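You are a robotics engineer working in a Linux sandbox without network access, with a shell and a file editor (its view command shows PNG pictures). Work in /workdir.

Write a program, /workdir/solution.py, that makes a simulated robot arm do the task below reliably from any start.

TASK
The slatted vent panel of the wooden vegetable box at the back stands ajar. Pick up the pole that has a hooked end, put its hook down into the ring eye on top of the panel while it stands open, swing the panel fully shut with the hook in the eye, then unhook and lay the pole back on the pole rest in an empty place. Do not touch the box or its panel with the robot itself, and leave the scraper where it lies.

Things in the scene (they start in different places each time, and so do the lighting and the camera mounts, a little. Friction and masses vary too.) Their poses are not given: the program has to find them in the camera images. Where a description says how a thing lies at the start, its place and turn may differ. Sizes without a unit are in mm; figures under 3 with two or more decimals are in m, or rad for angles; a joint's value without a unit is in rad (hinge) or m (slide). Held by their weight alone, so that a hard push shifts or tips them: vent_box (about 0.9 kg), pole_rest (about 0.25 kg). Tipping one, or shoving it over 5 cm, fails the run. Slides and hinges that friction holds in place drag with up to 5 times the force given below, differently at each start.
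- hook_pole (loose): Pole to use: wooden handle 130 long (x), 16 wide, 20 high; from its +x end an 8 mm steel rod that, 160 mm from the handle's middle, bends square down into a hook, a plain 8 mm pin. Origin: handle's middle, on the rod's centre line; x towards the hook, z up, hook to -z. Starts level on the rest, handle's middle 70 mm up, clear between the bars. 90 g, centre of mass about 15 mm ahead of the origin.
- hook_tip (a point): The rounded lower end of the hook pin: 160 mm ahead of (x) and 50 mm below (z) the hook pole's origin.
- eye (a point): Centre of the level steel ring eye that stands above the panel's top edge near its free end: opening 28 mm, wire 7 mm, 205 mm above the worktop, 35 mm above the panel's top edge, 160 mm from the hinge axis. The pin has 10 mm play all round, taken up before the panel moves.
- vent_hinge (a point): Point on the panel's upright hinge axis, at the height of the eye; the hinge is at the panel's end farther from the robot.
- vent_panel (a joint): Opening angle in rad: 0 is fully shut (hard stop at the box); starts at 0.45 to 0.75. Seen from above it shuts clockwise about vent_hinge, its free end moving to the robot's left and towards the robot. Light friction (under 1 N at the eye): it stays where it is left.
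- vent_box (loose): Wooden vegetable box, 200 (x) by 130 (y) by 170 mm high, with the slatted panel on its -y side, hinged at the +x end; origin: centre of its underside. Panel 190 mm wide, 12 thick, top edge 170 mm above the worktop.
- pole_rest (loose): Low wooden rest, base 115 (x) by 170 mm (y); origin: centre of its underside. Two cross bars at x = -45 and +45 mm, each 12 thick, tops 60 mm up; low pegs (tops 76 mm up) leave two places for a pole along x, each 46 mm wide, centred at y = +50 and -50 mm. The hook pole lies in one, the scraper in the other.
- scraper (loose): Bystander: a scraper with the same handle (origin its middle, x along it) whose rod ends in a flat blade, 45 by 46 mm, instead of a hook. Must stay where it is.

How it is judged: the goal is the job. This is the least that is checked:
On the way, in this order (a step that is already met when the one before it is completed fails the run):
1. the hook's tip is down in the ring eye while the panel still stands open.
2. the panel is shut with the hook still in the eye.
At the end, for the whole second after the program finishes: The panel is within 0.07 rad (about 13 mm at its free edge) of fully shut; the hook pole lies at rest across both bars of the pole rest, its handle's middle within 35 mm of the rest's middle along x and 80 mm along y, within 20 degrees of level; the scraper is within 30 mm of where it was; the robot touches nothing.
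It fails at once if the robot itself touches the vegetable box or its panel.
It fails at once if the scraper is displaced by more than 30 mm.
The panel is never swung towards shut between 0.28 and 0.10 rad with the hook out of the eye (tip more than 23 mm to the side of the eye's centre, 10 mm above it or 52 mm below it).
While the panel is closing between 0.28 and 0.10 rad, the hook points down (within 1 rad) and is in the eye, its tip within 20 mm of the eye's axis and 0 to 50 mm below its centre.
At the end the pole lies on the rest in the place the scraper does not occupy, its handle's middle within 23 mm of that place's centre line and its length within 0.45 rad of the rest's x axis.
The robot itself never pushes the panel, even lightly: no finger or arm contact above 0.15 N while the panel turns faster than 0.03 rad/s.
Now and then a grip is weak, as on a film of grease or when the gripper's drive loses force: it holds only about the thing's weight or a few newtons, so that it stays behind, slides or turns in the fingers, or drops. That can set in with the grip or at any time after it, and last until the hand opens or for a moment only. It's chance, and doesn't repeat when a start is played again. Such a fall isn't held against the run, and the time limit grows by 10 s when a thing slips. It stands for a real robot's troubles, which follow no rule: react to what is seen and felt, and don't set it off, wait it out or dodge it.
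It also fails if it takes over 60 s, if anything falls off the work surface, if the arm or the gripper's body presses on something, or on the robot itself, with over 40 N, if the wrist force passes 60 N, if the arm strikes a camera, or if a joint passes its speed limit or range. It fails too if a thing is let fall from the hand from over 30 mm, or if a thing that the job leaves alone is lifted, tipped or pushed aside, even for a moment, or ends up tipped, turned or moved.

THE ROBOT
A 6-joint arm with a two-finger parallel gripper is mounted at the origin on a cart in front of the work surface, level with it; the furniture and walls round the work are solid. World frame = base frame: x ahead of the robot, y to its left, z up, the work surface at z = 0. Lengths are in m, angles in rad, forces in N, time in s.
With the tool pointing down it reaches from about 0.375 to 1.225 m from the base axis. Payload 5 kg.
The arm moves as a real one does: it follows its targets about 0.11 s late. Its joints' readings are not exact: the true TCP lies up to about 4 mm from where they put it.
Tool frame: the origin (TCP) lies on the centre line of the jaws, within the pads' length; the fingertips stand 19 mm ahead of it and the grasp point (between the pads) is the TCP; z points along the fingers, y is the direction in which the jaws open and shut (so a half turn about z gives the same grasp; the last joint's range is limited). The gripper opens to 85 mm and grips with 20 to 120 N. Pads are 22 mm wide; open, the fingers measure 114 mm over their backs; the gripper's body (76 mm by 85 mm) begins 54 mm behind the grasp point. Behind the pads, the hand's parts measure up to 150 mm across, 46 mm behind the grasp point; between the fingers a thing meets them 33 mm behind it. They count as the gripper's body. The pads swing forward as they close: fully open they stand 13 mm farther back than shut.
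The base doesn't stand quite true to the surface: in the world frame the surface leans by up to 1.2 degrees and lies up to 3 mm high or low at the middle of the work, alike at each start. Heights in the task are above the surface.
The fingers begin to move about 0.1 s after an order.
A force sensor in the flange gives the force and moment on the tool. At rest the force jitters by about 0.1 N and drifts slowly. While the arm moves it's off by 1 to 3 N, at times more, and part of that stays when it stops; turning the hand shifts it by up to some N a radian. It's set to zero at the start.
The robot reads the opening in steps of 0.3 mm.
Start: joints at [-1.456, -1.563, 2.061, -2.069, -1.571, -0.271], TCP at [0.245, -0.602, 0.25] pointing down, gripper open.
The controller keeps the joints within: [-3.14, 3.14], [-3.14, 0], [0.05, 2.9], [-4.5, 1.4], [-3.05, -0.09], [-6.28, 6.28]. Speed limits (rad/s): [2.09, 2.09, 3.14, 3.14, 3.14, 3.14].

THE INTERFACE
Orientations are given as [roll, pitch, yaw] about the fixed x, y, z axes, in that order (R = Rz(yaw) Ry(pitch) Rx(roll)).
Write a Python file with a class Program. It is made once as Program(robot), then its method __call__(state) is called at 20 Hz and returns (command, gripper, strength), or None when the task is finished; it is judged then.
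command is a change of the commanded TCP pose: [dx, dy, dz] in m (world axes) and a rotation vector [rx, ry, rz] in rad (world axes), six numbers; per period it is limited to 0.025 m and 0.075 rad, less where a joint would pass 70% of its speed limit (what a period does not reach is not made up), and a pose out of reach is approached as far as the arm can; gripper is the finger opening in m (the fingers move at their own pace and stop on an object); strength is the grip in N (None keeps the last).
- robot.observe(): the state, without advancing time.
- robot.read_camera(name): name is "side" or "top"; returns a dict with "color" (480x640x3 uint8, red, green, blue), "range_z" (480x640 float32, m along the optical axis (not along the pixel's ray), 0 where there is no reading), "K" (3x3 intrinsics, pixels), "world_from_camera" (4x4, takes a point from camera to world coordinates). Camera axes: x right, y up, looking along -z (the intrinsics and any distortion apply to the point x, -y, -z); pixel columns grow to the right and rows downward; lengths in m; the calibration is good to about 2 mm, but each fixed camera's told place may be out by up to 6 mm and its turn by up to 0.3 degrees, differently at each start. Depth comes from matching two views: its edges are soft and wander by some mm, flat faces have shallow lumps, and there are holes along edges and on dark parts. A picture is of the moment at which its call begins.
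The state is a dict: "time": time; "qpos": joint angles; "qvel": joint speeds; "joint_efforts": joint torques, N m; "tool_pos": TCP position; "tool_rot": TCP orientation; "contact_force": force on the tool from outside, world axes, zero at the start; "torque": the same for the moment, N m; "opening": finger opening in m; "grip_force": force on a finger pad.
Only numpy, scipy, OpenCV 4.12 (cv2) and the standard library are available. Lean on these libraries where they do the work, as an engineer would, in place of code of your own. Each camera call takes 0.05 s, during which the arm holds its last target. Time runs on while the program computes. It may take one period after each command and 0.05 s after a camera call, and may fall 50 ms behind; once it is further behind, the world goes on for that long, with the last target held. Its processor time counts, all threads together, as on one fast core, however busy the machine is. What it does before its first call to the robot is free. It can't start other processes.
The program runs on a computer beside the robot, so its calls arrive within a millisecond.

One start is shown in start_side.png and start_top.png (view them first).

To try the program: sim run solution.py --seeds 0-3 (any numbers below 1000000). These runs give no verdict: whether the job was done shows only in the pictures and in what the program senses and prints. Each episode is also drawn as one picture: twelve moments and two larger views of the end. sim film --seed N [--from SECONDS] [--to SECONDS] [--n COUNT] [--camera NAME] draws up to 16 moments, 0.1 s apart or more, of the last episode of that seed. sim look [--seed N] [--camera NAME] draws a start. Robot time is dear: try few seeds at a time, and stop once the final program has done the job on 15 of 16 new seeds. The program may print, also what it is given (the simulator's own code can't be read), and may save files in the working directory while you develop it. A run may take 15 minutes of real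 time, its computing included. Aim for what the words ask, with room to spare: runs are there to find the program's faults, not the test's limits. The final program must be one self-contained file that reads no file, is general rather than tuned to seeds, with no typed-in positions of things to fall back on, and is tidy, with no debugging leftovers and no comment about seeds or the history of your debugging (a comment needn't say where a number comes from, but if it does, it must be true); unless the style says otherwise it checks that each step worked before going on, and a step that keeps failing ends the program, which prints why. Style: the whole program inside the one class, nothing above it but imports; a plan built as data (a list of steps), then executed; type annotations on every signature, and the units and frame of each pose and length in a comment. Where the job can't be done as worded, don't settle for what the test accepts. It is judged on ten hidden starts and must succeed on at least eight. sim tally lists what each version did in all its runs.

View /workdir/start_side.png

View /workdir/start_top.png

```bash
cd /workdir; ls -la; sim --help; which python python3; python3 -c "import numpy, scipy, cv2; print(numpy.__version__, scipy.__version__, cv2.__version__)"; python3 -c "import matplotlib"; nproc
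```

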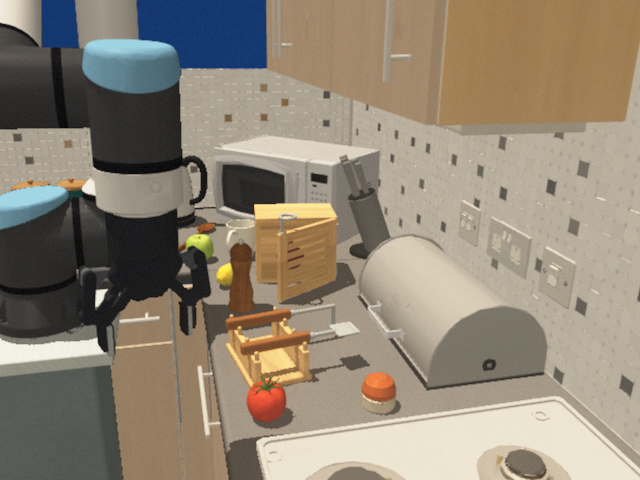

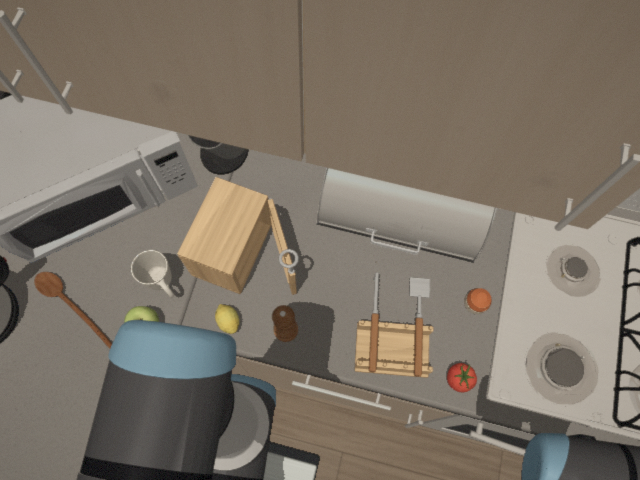

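```text
total 904
drwxr-xr-x  3 agent agent   4096 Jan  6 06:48 .
drwxr-xr-x 23 root  root    4096 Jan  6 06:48 ..
drwxr-xr-x  2 agent agent   4096 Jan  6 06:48 pics
-rw-r--r--  1 agent agent 469629 Jan  1  1970 start_side.png
-rw-r--r--  1 agent agent 440766 Jan  1  1970 start_top.png
usage: sim [-h] {run,look,film,tally} ...

positional arguments:
  {run,look,film,tally}

options:
  -h, --help            show this help message and exit
/bin/python
/bin/python3
2.3.5 1.16.1 4.12.0
4
Traceback (most recent call last):
  File "<string>", line 1, in <module>
    import matplotlib
ModuleNotFoundError: No module named 'matplotlib'
```

```bash
cd /workdir; sim run --help; sim look --help; sim film --help; sim tally; for s in 1 2 3; do sim look --seed $s; done; ls pics; python3 -m pip list 2>/dev/null
```

```text
usage: sim run [-h] [--seeds SEEDS] [--film] program

positional arguments:
  program

options:
  -h, --help     show this help message and exit
  --seeds SEEDS
  --film
usage: sim look [-h] [--seed SEED] [--camera CAMERA]

options:
  -h, --help       show this help message and exit
  --seed SEED
  --camera CAMERA
usage: sim film [-h] [--seed SEED] [--from START] [--to STOP] [--n N]
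                [--camera CAMERA]

options:
  -h, --help       show this help message and exit
  --seed SEED
  --from START
  --to STOP
  --n N
  --camera CAMERA
no runs yet
picture: /workdir/pics/look_1.png
picture: /workdir/pics/look_2.png
picture: /workdir/pics/look_3.png
look_1.png
look_2.png
look_3.png
```

View /workdir/pics/look_1.png

View /workdir/pics/look_2.png

View /workdir/pics/look_3.png

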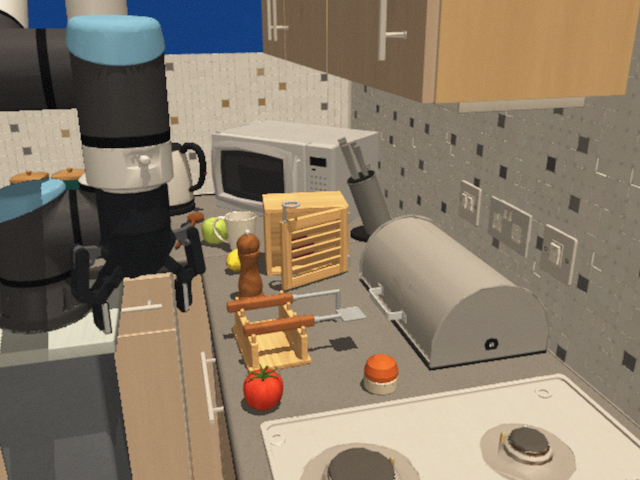

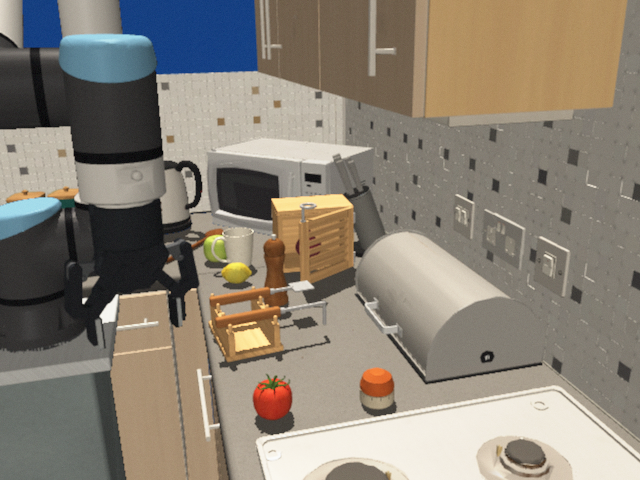

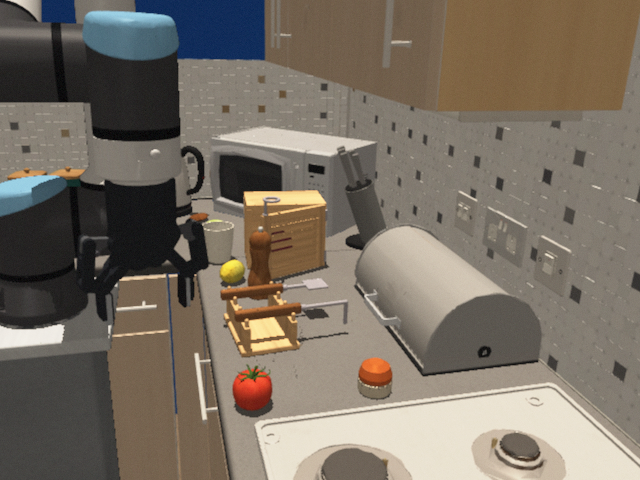

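```bash
cd /workdir; mkdir -p data; cat > capture.py <<'E'
import numpy as np, pickle, time, os
class Program:
    def __init__(self, robot):
        self.r=robot
    def __call__(self, s):
        d={'state':s,'top':[self.r.read_camera('top') for _ in range(4)],'side':[self.r.read_camera('side') for _ in range(4)]}
        n=len(os.listdir('/workdir/data'))
        pickle.dump(d,open(f'/workdir/data/cap_{time.time():.3f}.pkl','wb'))
        print(s); print(d['top'][0]['K'],d['top'][0]['world_from_camera'],d['side'][0]['K'],d['side'][0]['world_from_camera'], d['top'][0].keys())
        return None
E
time sim run capture.py --seeds 0-0; ls -la data pics
```

```text
seed 0: ran (1.7 s)
  peaks (forces smoothed over 0.04 s; joint_speed as a share of its limit): {'wrist_N': 0.03, 'joint_speed': 0.0}
  printed:
    {'time': 0.0, 'qpos': array([-1.45600554, -1.56330287,  2.06121041, -2.06879795, -1.57080053,
           -0.27101438]), 'qvel': array([ 0.00026836, -0.00036139, -0.00053836, -0.00076326, -0.0009221 ,
            0.00030887]), 'joint_efforts': array([-1.05341520e+00, -4.10000424e+01, -4.17931813e+01, -4.16402613e+00,
           -3.39174670e-02,  2.15490470e-03]), 'tool_pos': array([ 0.24458831, -0.6022389 ,  0.25034123]), 'tool_rot': array([ 3.14156342e+00, -8.95192380e-05, -1.18499116e+00]), 'contact_force': array([0., 0., 0.]), 'torque': array([-3.11766288e-05, -4.38665128e-04,  2.65353098e-04]), 'grip_force': 0.0, 'opening': 0.085408}
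    [[587.02398297   0.         314.6486469 ]
     [  0.         587.02398297 237.55875141]
     [  0.           0.           1.        ]] [[ 0.22353156  0.91885604 -0.3251726   0.17572237]
     [-0.97461773  0.20646178 -0.08656687 -0.13981434]
     [-0.01240678  0.33626941  0.94168411  1.37661494]
     [ 0.          0.          0.          1.        ]] [[591.79675891   0.         314.96982572]
     [  0.         591.79675891 240.01832202]
     [  0.           0.           1.        ]] [[ 0.96583241  0.09301387 -0.24190118  0.26838063]
     [-0.25868155  0.28885485 -0.92176284 -1.25817049]
     [-0.0158624   0.9528438   0.30304634  0.53737637]
     [ 0.          0.          0.          1.        ]] dict_keys(['color', 'range_z', 'K', 'world_from_camera'])
1 run
data:
total 16812
drwxr-xr-x 2 agent agent     4096 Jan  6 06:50 .
drwxr-xr-x 4 agent agent     4096 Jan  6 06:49 ..
-rw-r--r-- 1 agent agent 17207003 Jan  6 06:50 cap_1799218200.907.pkl

pics:
total 1420
drwxr-xr-x 2 agent agent   4096 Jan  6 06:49 .
drwxr-xr-x 4 agent agent   4096 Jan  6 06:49 ..
-rw-r--r-- 1 agent agent 480629 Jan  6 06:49 look_1.png
-rw-r--r-- 1 agent agent 478098 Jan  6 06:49 look_2.png
-rw-r--r-- 1 agent agent 479480 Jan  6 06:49 look_3.png

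real	0m18.245s
user	0m0.063s
sys	0m0.009s
```

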